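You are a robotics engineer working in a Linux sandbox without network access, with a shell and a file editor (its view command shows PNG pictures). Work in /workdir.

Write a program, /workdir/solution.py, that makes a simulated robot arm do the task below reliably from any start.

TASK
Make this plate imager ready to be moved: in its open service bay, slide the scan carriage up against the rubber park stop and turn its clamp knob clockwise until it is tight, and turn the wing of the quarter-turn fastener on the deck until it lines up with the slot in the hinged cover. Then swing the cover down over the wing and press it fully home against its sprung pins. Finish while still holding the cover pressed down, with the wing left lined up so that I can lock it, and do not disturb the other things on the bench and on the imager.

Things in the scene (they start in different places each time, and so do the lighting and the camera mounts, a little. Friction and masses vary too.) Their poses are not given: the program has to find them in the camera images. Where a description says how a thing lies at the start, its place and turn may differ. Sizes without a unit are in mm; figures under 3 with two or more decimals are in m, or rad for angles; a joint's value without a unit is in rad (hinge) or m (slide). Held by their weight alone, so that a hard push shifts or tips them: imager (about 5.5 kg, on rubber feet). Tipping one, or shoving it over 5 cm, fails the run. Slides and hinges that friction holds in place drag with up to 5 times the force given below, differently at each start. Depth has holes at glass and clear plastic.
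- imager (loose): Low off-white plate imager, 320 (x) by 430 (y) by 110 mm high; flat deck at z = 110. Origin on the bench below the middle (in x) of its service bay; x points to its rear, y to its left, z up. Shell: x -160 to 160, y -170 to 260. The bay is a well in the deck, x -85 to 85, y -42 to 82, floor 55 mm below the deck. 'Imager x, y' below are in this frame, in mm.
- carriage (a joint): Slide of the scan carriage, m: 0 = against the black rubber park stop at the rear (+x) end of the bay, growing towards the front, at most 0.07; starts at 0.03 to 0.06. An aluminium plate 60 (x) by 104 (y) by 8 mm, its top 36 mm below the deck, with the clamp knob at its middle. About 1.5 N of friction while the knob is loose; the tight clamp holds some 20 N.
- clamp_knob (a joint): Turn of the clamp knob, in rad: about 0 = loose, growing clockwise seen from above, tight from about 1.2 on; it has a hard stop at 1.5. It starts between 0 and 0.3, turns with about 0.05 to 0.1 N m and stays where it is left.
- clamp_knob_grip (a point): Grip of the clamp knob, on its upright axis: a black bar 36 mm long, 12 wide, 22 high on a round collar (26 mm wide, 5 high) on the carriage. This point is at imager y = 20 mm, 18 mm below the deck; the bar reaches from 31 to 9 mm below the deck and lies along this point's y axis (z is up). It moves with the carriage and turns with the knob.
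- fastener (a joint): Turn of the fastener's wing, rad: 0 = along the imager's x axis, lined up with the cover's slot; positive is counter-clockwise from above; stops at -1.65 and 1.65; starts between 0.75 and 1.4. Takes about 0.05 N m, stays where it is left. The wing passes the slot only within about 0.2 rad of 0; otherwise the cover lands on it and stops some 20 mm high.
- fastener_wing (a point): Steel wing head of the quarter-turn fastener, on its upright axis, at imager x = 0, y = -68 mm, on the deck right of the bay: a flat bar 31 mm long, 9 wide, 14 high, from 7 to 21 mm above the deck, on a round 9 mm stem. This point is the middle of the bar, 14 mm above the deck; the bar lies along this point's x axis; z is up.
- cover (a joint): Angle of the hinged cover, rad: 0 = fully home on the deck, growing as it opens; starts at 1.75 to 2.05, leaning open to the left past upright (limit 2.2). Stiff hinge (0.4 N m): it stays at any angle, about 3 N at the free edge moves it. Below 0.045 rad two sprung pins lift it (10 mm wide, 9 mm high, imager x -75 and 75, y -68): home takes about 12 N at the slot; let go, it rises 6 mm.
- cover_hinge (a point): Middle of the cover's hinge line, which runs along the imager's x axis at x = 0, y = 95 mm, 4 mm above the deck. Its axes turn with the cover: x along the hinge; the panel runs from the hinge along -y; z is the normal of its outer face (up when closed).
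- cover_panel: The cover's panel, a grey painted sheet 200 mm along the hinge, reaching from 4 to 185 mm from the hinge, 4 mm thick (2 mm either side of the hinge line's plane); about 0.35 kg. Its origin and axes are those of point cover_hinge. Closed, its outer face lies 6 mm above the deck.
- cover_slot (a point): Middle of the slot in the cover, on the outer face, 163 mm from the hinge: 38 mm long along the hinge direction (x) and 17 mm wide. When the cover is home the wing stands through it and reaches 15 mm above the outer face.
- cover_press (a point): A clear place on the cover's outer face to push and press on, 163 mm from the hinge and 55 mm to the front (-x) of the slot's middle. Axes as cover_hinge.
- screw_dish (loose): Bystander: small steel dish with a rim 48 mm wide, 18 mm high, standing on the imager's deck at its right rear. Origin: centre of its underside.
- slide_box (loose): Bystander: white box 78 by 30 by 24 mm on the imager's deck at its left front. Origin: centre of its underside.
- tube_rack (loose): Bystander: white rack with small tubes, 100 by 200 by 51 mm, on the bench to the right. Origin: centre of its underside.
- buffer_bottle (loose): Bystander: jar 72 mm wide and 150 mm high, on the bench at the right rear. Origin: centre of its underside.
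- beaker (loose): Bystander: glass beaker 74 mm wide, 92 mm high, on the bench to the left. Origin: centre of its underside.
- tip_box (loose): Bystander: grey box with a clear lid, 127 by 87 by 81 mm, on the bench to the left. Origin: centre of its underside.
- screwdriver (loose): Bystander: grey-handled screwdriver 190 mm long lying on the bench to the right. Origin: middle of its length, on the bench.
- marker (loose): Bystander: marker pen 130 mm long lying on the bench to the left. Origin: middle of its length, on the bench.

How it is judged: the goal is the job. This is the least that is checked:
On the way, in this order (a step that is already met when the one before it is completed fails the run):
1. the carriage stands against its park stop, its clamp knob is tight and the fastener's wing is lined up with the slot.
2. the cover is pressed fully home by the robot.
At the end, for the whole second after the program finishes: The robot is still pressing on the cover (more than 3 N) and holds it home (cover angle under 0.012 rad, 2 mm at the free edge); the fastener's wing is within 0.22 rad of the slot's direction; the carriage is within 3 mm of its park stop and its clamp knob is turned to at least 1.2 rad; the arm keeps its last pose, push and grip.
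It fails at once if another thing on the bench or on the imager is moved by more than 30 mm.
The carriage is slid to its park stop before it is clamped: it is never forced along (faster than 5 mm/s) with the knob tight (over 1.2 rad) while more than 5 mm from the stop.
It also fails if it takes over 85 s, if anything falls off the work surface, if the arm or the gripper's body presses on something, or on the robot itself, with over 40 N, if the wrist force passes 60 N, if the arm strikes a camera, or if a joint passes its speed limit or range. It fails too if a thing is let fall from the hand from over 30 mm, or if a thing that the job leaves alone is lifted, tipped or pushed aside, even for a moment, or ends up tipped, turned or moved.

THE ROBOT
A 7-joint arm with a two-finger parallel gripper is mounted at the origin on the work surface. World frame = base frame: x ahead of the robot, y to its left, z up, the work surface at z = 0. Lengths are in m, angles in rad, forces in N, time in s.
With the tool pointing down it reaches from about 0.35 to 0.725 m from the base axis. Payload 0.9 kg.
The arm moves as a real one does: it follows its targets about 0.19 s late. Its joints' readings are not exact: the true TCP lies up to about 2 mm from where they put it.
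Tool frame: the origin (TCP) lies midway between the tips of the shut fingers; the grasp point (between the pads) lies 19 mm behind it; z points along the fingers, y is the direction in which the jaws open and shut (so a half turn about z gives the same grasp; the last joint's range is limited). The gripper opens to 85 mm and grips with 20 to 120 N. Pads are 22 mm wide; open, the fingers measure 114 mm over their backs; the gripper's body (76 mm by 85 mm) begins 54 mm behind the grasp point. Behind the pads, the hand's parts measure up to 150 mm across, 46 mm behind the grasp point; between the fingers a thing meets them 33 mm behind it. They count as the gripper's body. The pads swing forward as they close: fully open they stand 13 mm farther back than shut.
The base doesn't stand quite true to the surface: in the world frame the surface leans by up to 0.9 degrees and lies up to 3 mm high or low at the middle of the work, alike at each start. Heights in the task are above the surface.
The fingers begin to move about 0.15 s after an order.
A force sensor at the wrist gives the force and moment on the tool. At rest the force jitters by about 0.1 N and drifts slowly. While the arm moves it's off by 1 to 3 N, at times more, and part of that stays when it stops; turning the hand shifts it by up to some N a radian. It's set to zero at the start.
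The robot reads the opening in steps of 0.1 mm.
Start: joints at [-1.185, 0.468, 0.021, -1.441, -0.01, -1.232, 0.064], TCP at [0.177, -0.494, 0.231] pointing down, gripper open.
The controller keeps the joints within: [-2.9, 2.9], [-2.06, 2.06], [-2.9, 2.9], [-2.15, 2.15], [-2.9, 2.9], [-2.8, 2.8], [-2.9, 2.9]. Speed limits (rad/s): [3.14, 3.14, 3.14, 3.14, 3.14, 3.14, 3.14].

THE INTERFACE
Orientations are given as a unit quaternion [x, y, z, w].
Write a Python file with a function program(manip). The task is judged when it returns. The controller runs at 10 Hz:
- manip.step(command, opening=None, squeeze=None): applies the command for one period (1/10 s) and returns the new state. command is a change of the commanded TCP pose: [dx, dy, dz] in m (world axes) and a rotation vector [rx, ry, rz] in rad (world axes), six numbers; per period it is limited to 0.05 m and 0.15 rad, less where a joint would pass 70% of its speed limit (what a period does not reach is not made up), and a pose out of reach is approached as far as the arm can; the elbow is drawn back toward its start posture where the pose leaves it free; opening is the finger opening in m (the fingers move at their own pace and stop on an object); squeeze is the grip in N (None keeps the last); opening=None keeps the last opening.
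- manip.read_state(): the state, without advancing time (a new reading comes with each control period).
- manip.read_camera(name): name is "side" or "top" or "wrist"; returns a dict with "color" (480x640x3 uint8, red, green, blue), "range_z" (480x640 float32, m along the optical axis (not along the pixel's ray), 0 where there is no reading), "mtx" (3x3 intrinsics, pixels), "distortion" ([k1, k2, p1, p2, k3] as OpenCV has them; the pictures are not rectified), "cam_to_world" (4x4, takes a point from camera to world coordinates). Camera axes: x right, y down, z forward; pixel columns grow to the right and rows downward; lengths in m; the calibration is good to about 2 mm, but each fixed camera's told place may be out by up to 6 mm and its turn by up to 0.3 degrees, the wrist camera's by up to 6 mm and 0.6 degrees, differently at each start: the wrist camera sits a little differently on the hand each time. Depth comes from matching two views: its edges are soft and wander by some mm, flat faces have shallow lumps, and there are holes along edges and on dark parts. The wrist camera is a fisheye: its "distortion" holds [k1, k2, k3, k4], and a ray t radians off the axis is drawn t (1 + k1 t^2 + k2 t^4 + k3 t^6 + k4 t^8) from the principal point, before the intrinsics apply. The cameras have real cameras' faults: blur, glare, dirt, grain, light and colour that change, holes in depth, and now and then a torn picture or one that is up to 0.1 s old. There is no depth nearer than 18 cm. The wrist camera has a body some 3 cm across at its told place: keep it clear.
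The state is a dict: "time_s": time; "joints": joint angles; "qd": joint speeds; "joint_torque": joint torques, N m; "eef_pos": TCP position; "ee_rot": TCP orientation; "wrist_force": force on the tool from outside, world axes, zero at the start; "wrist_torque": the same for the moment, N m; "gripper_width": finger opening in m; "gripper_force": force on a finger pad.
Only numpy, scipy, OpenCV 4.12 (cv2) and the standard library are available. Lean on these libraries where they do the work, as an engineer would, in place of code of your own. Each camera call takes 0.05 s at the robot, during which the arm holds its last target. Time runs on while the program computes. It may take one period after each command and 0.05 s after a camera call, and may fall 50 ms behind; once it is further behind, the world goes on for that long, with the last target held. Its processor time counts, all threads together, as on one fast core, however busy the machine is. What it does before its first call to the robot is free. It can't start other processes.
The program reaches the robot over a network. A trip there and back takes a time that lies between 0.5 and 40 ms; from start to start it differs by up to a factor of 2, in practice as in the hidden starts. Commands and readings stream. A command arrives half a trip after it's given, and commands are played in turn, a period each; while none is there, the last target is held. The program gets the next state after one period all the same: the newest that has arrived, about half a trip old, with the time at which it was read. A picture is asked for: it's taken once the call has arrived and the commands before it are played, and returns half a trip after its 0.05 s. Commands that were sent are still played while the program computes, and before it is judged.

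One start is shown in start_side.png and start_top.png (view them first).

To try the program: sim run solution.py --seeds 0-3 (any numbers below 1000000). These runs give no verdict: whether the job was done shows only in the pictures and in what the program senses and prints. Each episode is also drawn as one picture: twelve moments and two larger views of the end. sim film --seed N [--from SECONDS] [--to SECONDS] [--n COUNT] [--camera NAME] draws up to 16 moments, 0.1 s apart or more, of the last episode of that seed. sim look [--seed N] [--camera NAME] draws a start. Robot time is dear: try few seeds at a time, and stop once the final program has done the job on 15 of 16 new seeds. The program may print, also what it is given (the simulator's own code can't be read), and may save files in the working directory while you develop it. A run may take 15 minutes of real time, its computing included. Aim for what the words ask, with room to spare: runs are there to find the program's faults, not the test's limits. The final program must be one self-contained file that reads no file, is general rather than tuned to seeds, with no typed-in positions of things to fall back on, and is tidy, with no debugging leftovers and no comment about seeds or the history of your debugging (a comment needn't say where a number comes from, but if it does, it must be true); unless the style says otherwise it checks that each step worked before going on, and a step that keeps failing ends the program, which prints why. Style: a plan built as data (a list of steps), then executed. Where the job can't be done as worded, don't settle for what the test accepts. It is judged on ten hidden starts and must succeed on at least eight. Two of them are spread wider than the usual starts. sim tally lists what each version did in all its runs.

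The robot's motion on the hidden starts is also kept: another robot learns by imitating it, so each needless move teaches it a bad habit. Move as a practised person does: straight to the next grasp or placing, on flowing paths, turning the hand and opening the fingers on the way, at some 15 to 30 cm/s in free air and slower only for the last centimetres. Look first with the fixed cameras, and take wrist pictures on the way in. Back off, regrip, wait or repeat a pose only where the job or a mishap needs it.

View /workdir/start_side.png

View /workdir/start_top.png

```bash
cd /workdir; ls -la; sim --help; sim run --help; sim film --help; sim look --help; nproc; python3 -c "import cv2,scipy,numpy;print(cv2.__version__,scipy.__version__,numpy.__version__)"; pip list 2>/dev/null
```

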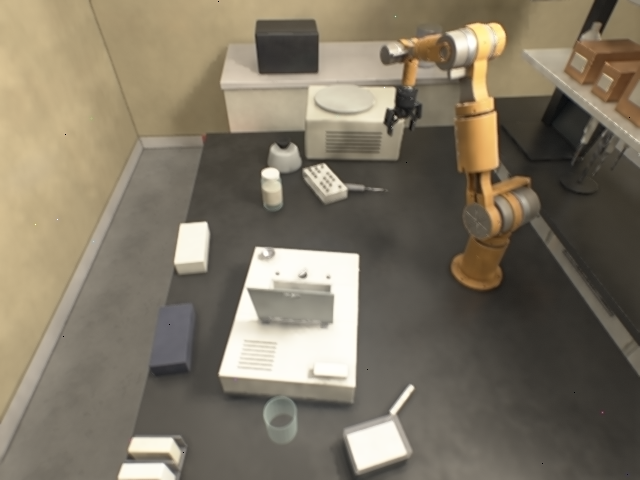

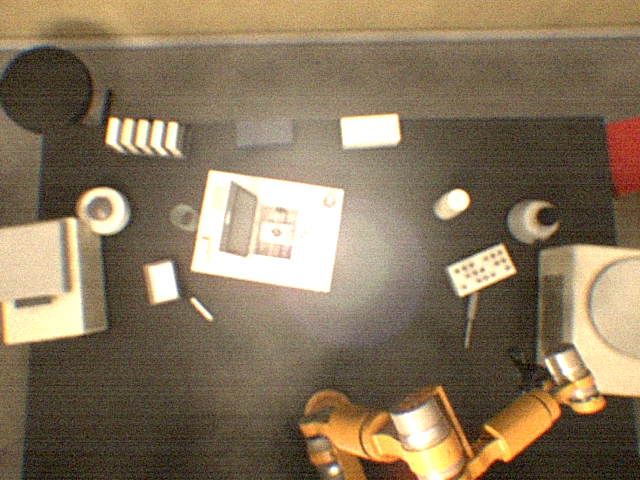

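```text
total 908
drwxr-xr-x  3 agent agent   4096 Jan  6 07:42 .
drwxr-xr-x 23 root  root    4096 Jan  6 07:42 ..
drwxr-xr-x  2 agent agent   4096 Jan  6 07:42 pics
-rw-r--r--  1 agent agent 298599 Jan  1  1970 start_side.png
-rw-r--r--  1 agent agent 615926 Jan  1  1970 start_top.png
usage: sim [-h] {run,look,film,tally} ...

positional arguments:
  {run,look,film,tally}

options:
  -h, --help            show this help message and exit
usage: sim run [-h] [--seeds SEEDS] [--film] program

positional arguments:
  program

options:
  -h, --help     show this help message and exit
  --seeds SEEDS
  --film
usage: sim film [-h] [--seed SEED] [--from START] [--to STOP] [--n N]
                [--camera CAMERA]

options:
  -h, --help       show this help message and exit
  --seed SEED
  --from START
  --to STOP
  --n N
  --camera CAMERA
usage: sim look [-h] [--seed SEED] [--camera CAMERA]

options:
  -h, --help       show this help message and exit
  --seed SEED
  --camera CAMERA
4
4.12.0 1.16.1 2.3.5
```

```bash
cd /workdir; mkdir -p dev data; cat > dev/grab.py <<'E'
import numpy as np, pickle, time, os
def program(manip):
    s=manip.read_state(); print(s)
    d={'state':s}
    for n in ('side','top','wrist'):
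        d[n]=manip.read_camera(n)
        print(n,d[n]['mtx'],d[n]['distortion'],d[n]['cam_to_world'])
    d['top2']=manip.read_camera('top')
    k=len([f for f in os.listdir('/workdir/data') if f.startswith('g')])
    pickle.dump(d,open('/workdir/data/g%d_%d.pkl'%(k,os.getpid()),'wb'))
E
sim run dev/grab.py --seeds 0; ls data pics; sim look --seed 1 --camera wrist; sim tally
```

```text
seed 0: ran (1.61 s)
  peaks (forces smoothed over 0.04 s; joint_speed as a share of its limit): {'wrist_N': 0.06, 'joint_speed': 0.0}
  printed:
    {'time_s': 0.0, 'joints': array([-1.18460826,  0.4690561 ,  0.02055942, -1.44202575, -0.00968815,
           -1.23200162,  0.06440446]), 'qd': array([-0.0027148 , -0.0013449 , -0.00204628,  0.0055248 ,  0.00142598,
            0.00317713,  0.00035358]), 'joint_torque': array([ 1.23274342e-01, -2.15332559e+01, -8.89247018e-01,  1.05360564e+01,
           -4.79397332e-01, -1.85638514e-02,  8.99631282e-03]), 'eef_pos': array([ 0.1769205 , -0.49395719,  0.23070223]), 'ee_rot': array([ 8.17655770e-01, -5.75707002e-01, -5.50929329e-04, -4.31453868e-04]), 'wrist_force': array([0., 0., 0.]), 'wrist_torque': array([-0.00275011, -0.00177888, -0.00413661]), 'gripper_force': 0.0, 'gripper_width': 0.085408}
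    side [[396.5   0.  321. ]
     [  0.  396.5 250.4]
     [  0.    0.    1. ]] [0.0362 0.     0.     0.     0.    ] [[-0.99742366  0.03387296 -0.06323495  0.60914016]
     [ 0.06919952  0.68664834 -0.72368881  0.84354949]
     [ 0.01890669 -0.72620017 -0.68722329  0.95532478]
     [ 0.          0.          0.          1.        ]]
    top [[393.61   0.   317.26]
     [  0.   393.09 241.02]
     [  0.     0.     1.  ]] [-0.04968  0.05976 -0.0006   0.00123 -0.02101] [[-0.00732093 -0.99401171  0.10902813  0.4116817 ]
     [-0.99994367  0.00643918 -0.00843725  0.02565223]
     [ 0.00768467 -0.10908376 -0.99400286  1.30701414]
     [ 0.          0.          0.          1.        ]]
    wrist [[419.3   0.  319.5]
     [  0.  419.  239.5]
     [  0.    0.    1. ]] [-0.012  0.     0.     0.   ] [[-9.41287808e-01 -3.22348238e-01 -1.00343789e-01  1.82442474e-01]
     [-3.37604536e-01  8.98163642e-01  2.81647384e-01 -5.72939124e-01]
     [-6.63394653e-04  2.98987767e-01 -9.54256713e-01  3.72196157e-01]
     [ 0.00000000e+00  0.00000000e+00  0.00000000e+00  1.00000000e+00]]
1 run
data:
g0_867.pkl

pics:
picture: /workdir/pics/look_1.png
version 1, dev/grab.py: 1 runs, on seeds 0; peak wrist force 0 N, highest fall 0 mm, largest shift of a thing to be left alone 0 mm
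The program as it stands hasn't run.
```

```bash
cd /workdir; sim run dev/grab.py --seeds 1-5 | grep seed; ls data pics; cat > dev/v.py <<'E'
import pickle,glob,cv2,numpy as np
rows=[]
for f in sorted(glob.glob('data/g*'))[:3]:
    d=pickle.load(open(f,'rb'))
    r=[]
    for n,(x,y) in (('top',(170,130)),('side',(190,220))):
        c=d[n]['color'][y:y+200,x:x+200,::-1]; z=d[n]['range_z']
        K=d[n]['mtx'];T=d[n]['cam_to_world']
        u,v=np.meshgrid(np.arange(640),np.arange(480))
        p=cv2.undistortPoints(np.stack([u,v],-1).reshape(-1,1,2).astype(float),K,np.array(d[n]['distortion'])).reshape(480,640,2)
        P=np.dstack([p*z[...,None],z])@T[:3,:3].T+T[:3,3]
        h=cv2.applyColorMap(np.clip(P[...,2]/0.2*255,0,255).astype(np.uint8),cv2.COLORMAP_TURBO);h[z==0]=0
        r+=[c,h[y:y+200,x:x+200]]
    rows.append(np.hstack(r))
cv2.imwrite('pics/v.png',cv2.resize(np.vstack(rows),None,fx=2.2,fy=2.2,interpolation=cv2.INTER_CUBIC))
d=pickle.load(open(sorted(glob.glob('data/g*'))[0],'rb'))
cv2.imwrite('pics/w.png',d['wrist']['color'][...,::-1])
E
python3 dev/v.py
```

View /workdir/pics/v.png

View /workdir/pics/w.png

```text
seed 1: ran (1.66 s)
seed 2: ran (1.65 s)
seed 3: ran (1.59 s)
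seed 4: ran (1.59 s)
seed 5: ran (1.66 s)
data:
g0_867.pkl
g1_1199.pkl
g2_1202.pkl
g3_1200.pkl
g4_1201.pkl
g5_2203.pkl

pics:
look_1.png
```

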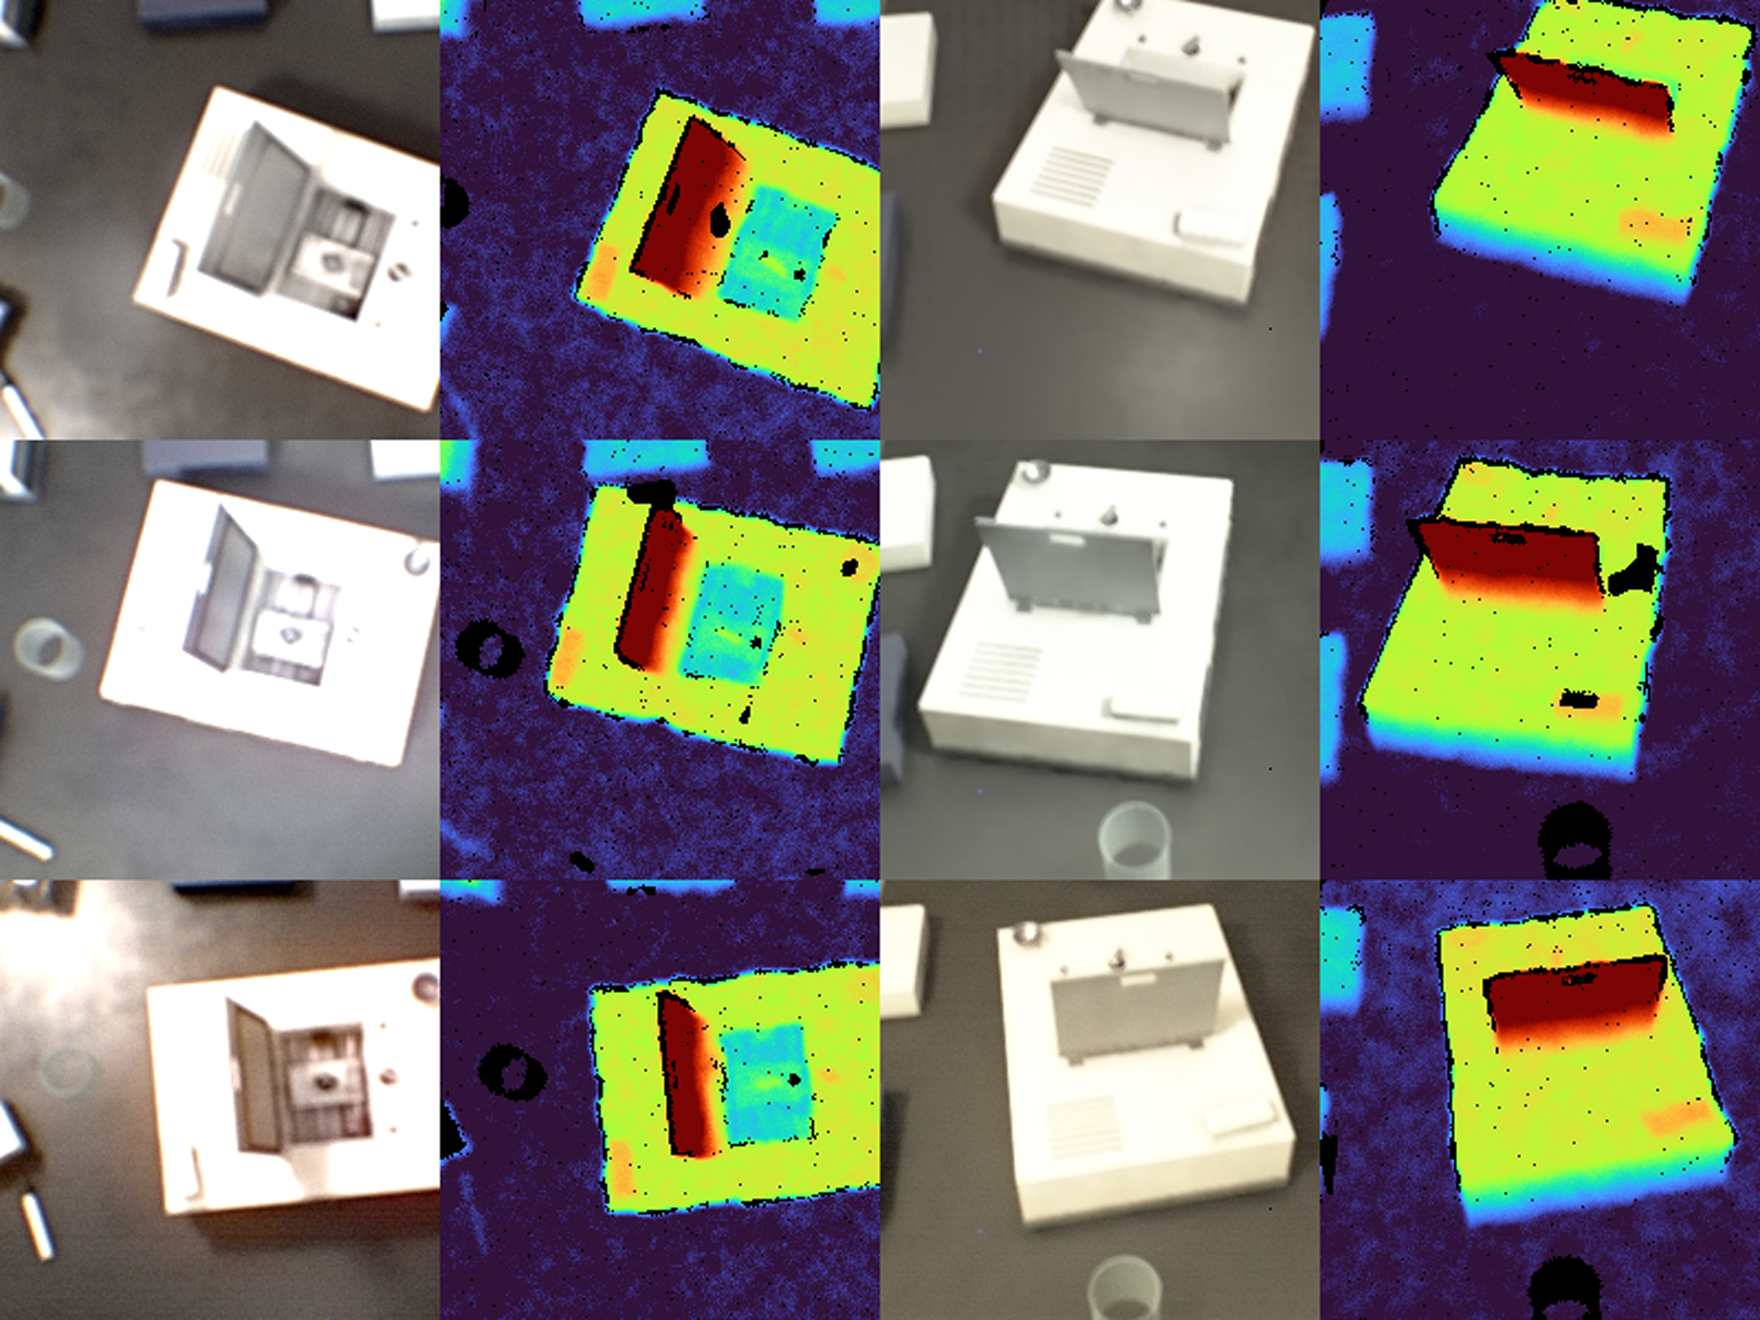

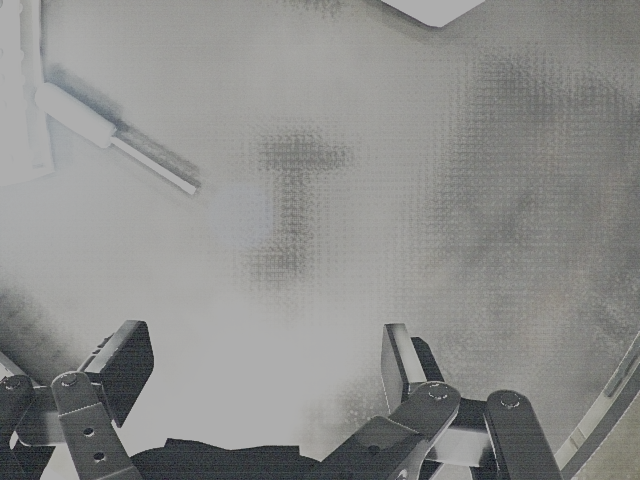

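```bash
cd /workdir; cat > dev/base.py <<'E'
import numpy as np, cv2
from scipy.spatial.transform import Rotation as Rot
def cloud(p,fish=False,stride=1):
    z=p['range_z'][::stride,::stride]
    u,v=np.meshgrid(np.arange(0,640,stride),np.arange(0,480,stride))
    uv=np.stack([u,v],-1).reshape(-1,1,2).astype(float)
    f=cv2.fisheye.undistortPoints if fish else cv2.undistortPoints
    n=f(uv,np.array(p['mtx']),np.array(p['distortion'],float)).reshape(z.shape+(2,))
    T=np.array(p['cam_to_world'])
    P=np.dstack([n*z[...,None],z])@T[:3,:3].T+T[:3,3]
    P[z==0]=np.nan
    return P
def coarse(p):
    P=cloud(p)
    m=((abs(P[...,2]-0.11)<0.022)&(np.hypot(P[...,0]-.55,P[...,1])<0.5)).astype(np.uint8)
    m=cv2.morphologyEx(m,cv2.MORPH_CLOSE,np.ones((3,3)))
    m=cv2.morphologyEx(m,cv2.MORPH_OPEN,np.ones((3,3)))
    n,l,st,_=cv2.connectedComponentsWithStats(m)
    k=1+np.argmax(st[1:,4]); Q=P[l==k]; Q=Q[abs(Q[:,2]-.11)<.022]
    c,s,a=cv2.minAreaRect(Q[:,:2].astype(np.float32))
    a=np.radians(a)
    if s[0]>s[1]: a+=np.pi/2
    a=(a+np.pi/2)%np.pi-np.pi/2
    o=np.array(c)-0.045*np.array([-np.sin(a),np.cos(a)])
    return np.r_[o,np.median(Q[:,2])],a,s
def down(h): return Rot.from_euler('z',h)*Rot.from_euler('x',np.pi)
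E
cat > dev/t.py <<'E'
import sys,glob,pickle;sys.path.insert(0,'dev')
from base import *
for f in sorted(glob.glob('data/g*')):
    d=pickle.load(open(f,'rb'))
    for n in('top','top2','side'): print(f,n,*[np.round(x,4) for x in coarse(d[n])])
E
python3 dev/t.py
cat > dev/explore.py <<'E'
import sys,pickle,os;sys.path.insert(0,'/workdir/dev')
from base import *
def program(m):
    s=m.read_state(); log=[];pics=[]
    top=m.read_camera('top'); side=m.read_camera('side')
    o,a,_=coarse(top); print(o,a)
    Rz=Rot.from_euler('z',a)
    p=np.array(s['eef_pos']);R=Rot.from_quat(s['ee_rot'])
    def snap():
        pics.append((m.read_camera('wrist'),m.read_state()))
    def go(q,h,n,op=None,shots=()):
        nonlocal p,R
        p0,R0=p,R; p1=o+Rz.apply(q); rv=(down(a+h)*R0.inv()).as_rotvec()
        for i in range(1,n+5):
            t=min(1,i/n);t=t*t*(3-2*t)
            pn=p0+(p1-p0)*t;Rn=Rot.from_rotvec(rv*t)*R0
            s=m.step(np.r_[pn-p,(Rn*R.inv()).as_rotvec()],opening=op);p,R=pn,Rn
            log.append((s,p,R.as_quat()))
            if i in shots: snap()
        snap()
    snap()
    go([0,-.1,.14],0.6,28,.04,(20,24))
    go([0,-.068,.08],1.07,10,.03)
    go([0,-.068,.04],1.07,7,.03)
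    go([0,-.02,.06],1.3,8,0.0)
    go([0,-.04,.08],0,16,0.03)
    pickle.dump(dict(top=top,side=side,o=o,a=a,log=log,pics=pics),open('/workdir/data/e_%d.pkl'%round(abs(a)*1000),'wb'))
E
sim run dev/explore.py --seeds 0-2; ls data pics
```

```text
data/g0_867.pkl top [ 0.5277 -0.02    0.1134] -0.3632 [0.4376 0.3279]
data/g0_867.pkl top2 [ 0.5277 -0.019   0.1133] -0.3618 [0.4386 0.3286]
data/g0_867.pkl side [ 0.5191 -0.0289  0.1077] -0.3555 [0.4576 0.3302]
data/g1_1199.pkl top [0.623  0.0539 0.1115] -0.2424 [0.4356 0.3294]
data/g1_1199.pkl top2 [0.6238 0.0553 0.1118] -0.2496 [0.4353 0.3283]
data/g1_1199.pkl side [0.7103 0.1712 0.1084] 1.2887 [0.2468 0.3308]
data/g2_1202.pkl top [0.5849 0.0223 0.1104] 0.1249 [0.3283 0.4363]
data/g2_1202.pkl top2 [0.5847 0.0212 0.1105] 0.1262 [0.3272 0.4373]
data/g2_1202.pkl side [0.5807 0.013  0.1135] 0.118 [0.3291 0.4646]
data/g3_1200.pkl top [ 0.4629 -0.1441  0.1101] -0.5929 [0.4373 0.3261]
data/g3_1200.pkl top2 [ 0.4622 -0.144   0.1098] -0.5859 [0.4377 0.3285]
data/g3_1200.pkl side [ 0.4616 -0.1443  0.1045] -0.5863 [0.4528 0.3345]
data/g4_1201.pkl top [ 0.5372 -0.0665  0.0988] -0.5842 [0.4354 0.3218]
data/g4_1201.pkl top2 [ 0.5368 -0.0662  0.0987] -0.5854 [0.4356 0.3213]
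data/g4_1201.pkl side [ 0.5349 -0.0806  0.1064] -0.5807 [0.4537 0.3369]
data/g5_2203.pkl top [0.5225 0.0186 0.1088] 0.0554 [0.3258 0.4337]
data/g5_2203.pkl top2 [0.5229 0.0183 0.1087] 0.0595 [0.326  0.4342]
data/g5_2203.pkl side [0.5218 0.0108 0.1093] 0.0619 [0.3252 0.4583]
seed 0: ran (10.98 s)
  peaks (forces smoothed over 0.04 s; joint_speed as a share of its limit): {'wrist_N': 0.93, 'joint_speed': 0.31}
  printed:
    [ 0.52744309 -0.0202622   0.11348787] -0.3693476863125822
seed 1: ran (11.13 s)
  peaks (forces smoothed over 0.04 s; joint_speed as a share of its limit): {'wrist_N': 1.21, 'joint_speed': 0.31}
  printed:
    [0.62467975 0.05446544 0.11182863] -0.25458661546083317
seed 2: ran (11.07 s)
  peaks (forces smoothed over 0.04 s; joint_speed as a share of its limit): {'wrist_N': 0.69, 'joint_speed': 0.31}
  printed:
    [ 0.46405117 -0.14381293  0.11031949] -0.5867989837962693
seed 0 drawn, picture: /workdir/pics/film_9_0.png
seed 1 drawn, picture: /workdir/pics/film_9_1.png
seed 2 drawn, picture: /workdir/pics/film_9_2.png
3 run
data:
e_255.pkl
e_369.pkl
e_587.pkl
g0_867.pkl
g1_1199.pkl
g2_1202.pkl
g3_1200.pkl
g4_1201.pkl
g5_2203.pkl

pics:
film_9_0.png
film_9_1.png
film_9_2.png
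look_1.png
v.png
w.png
```

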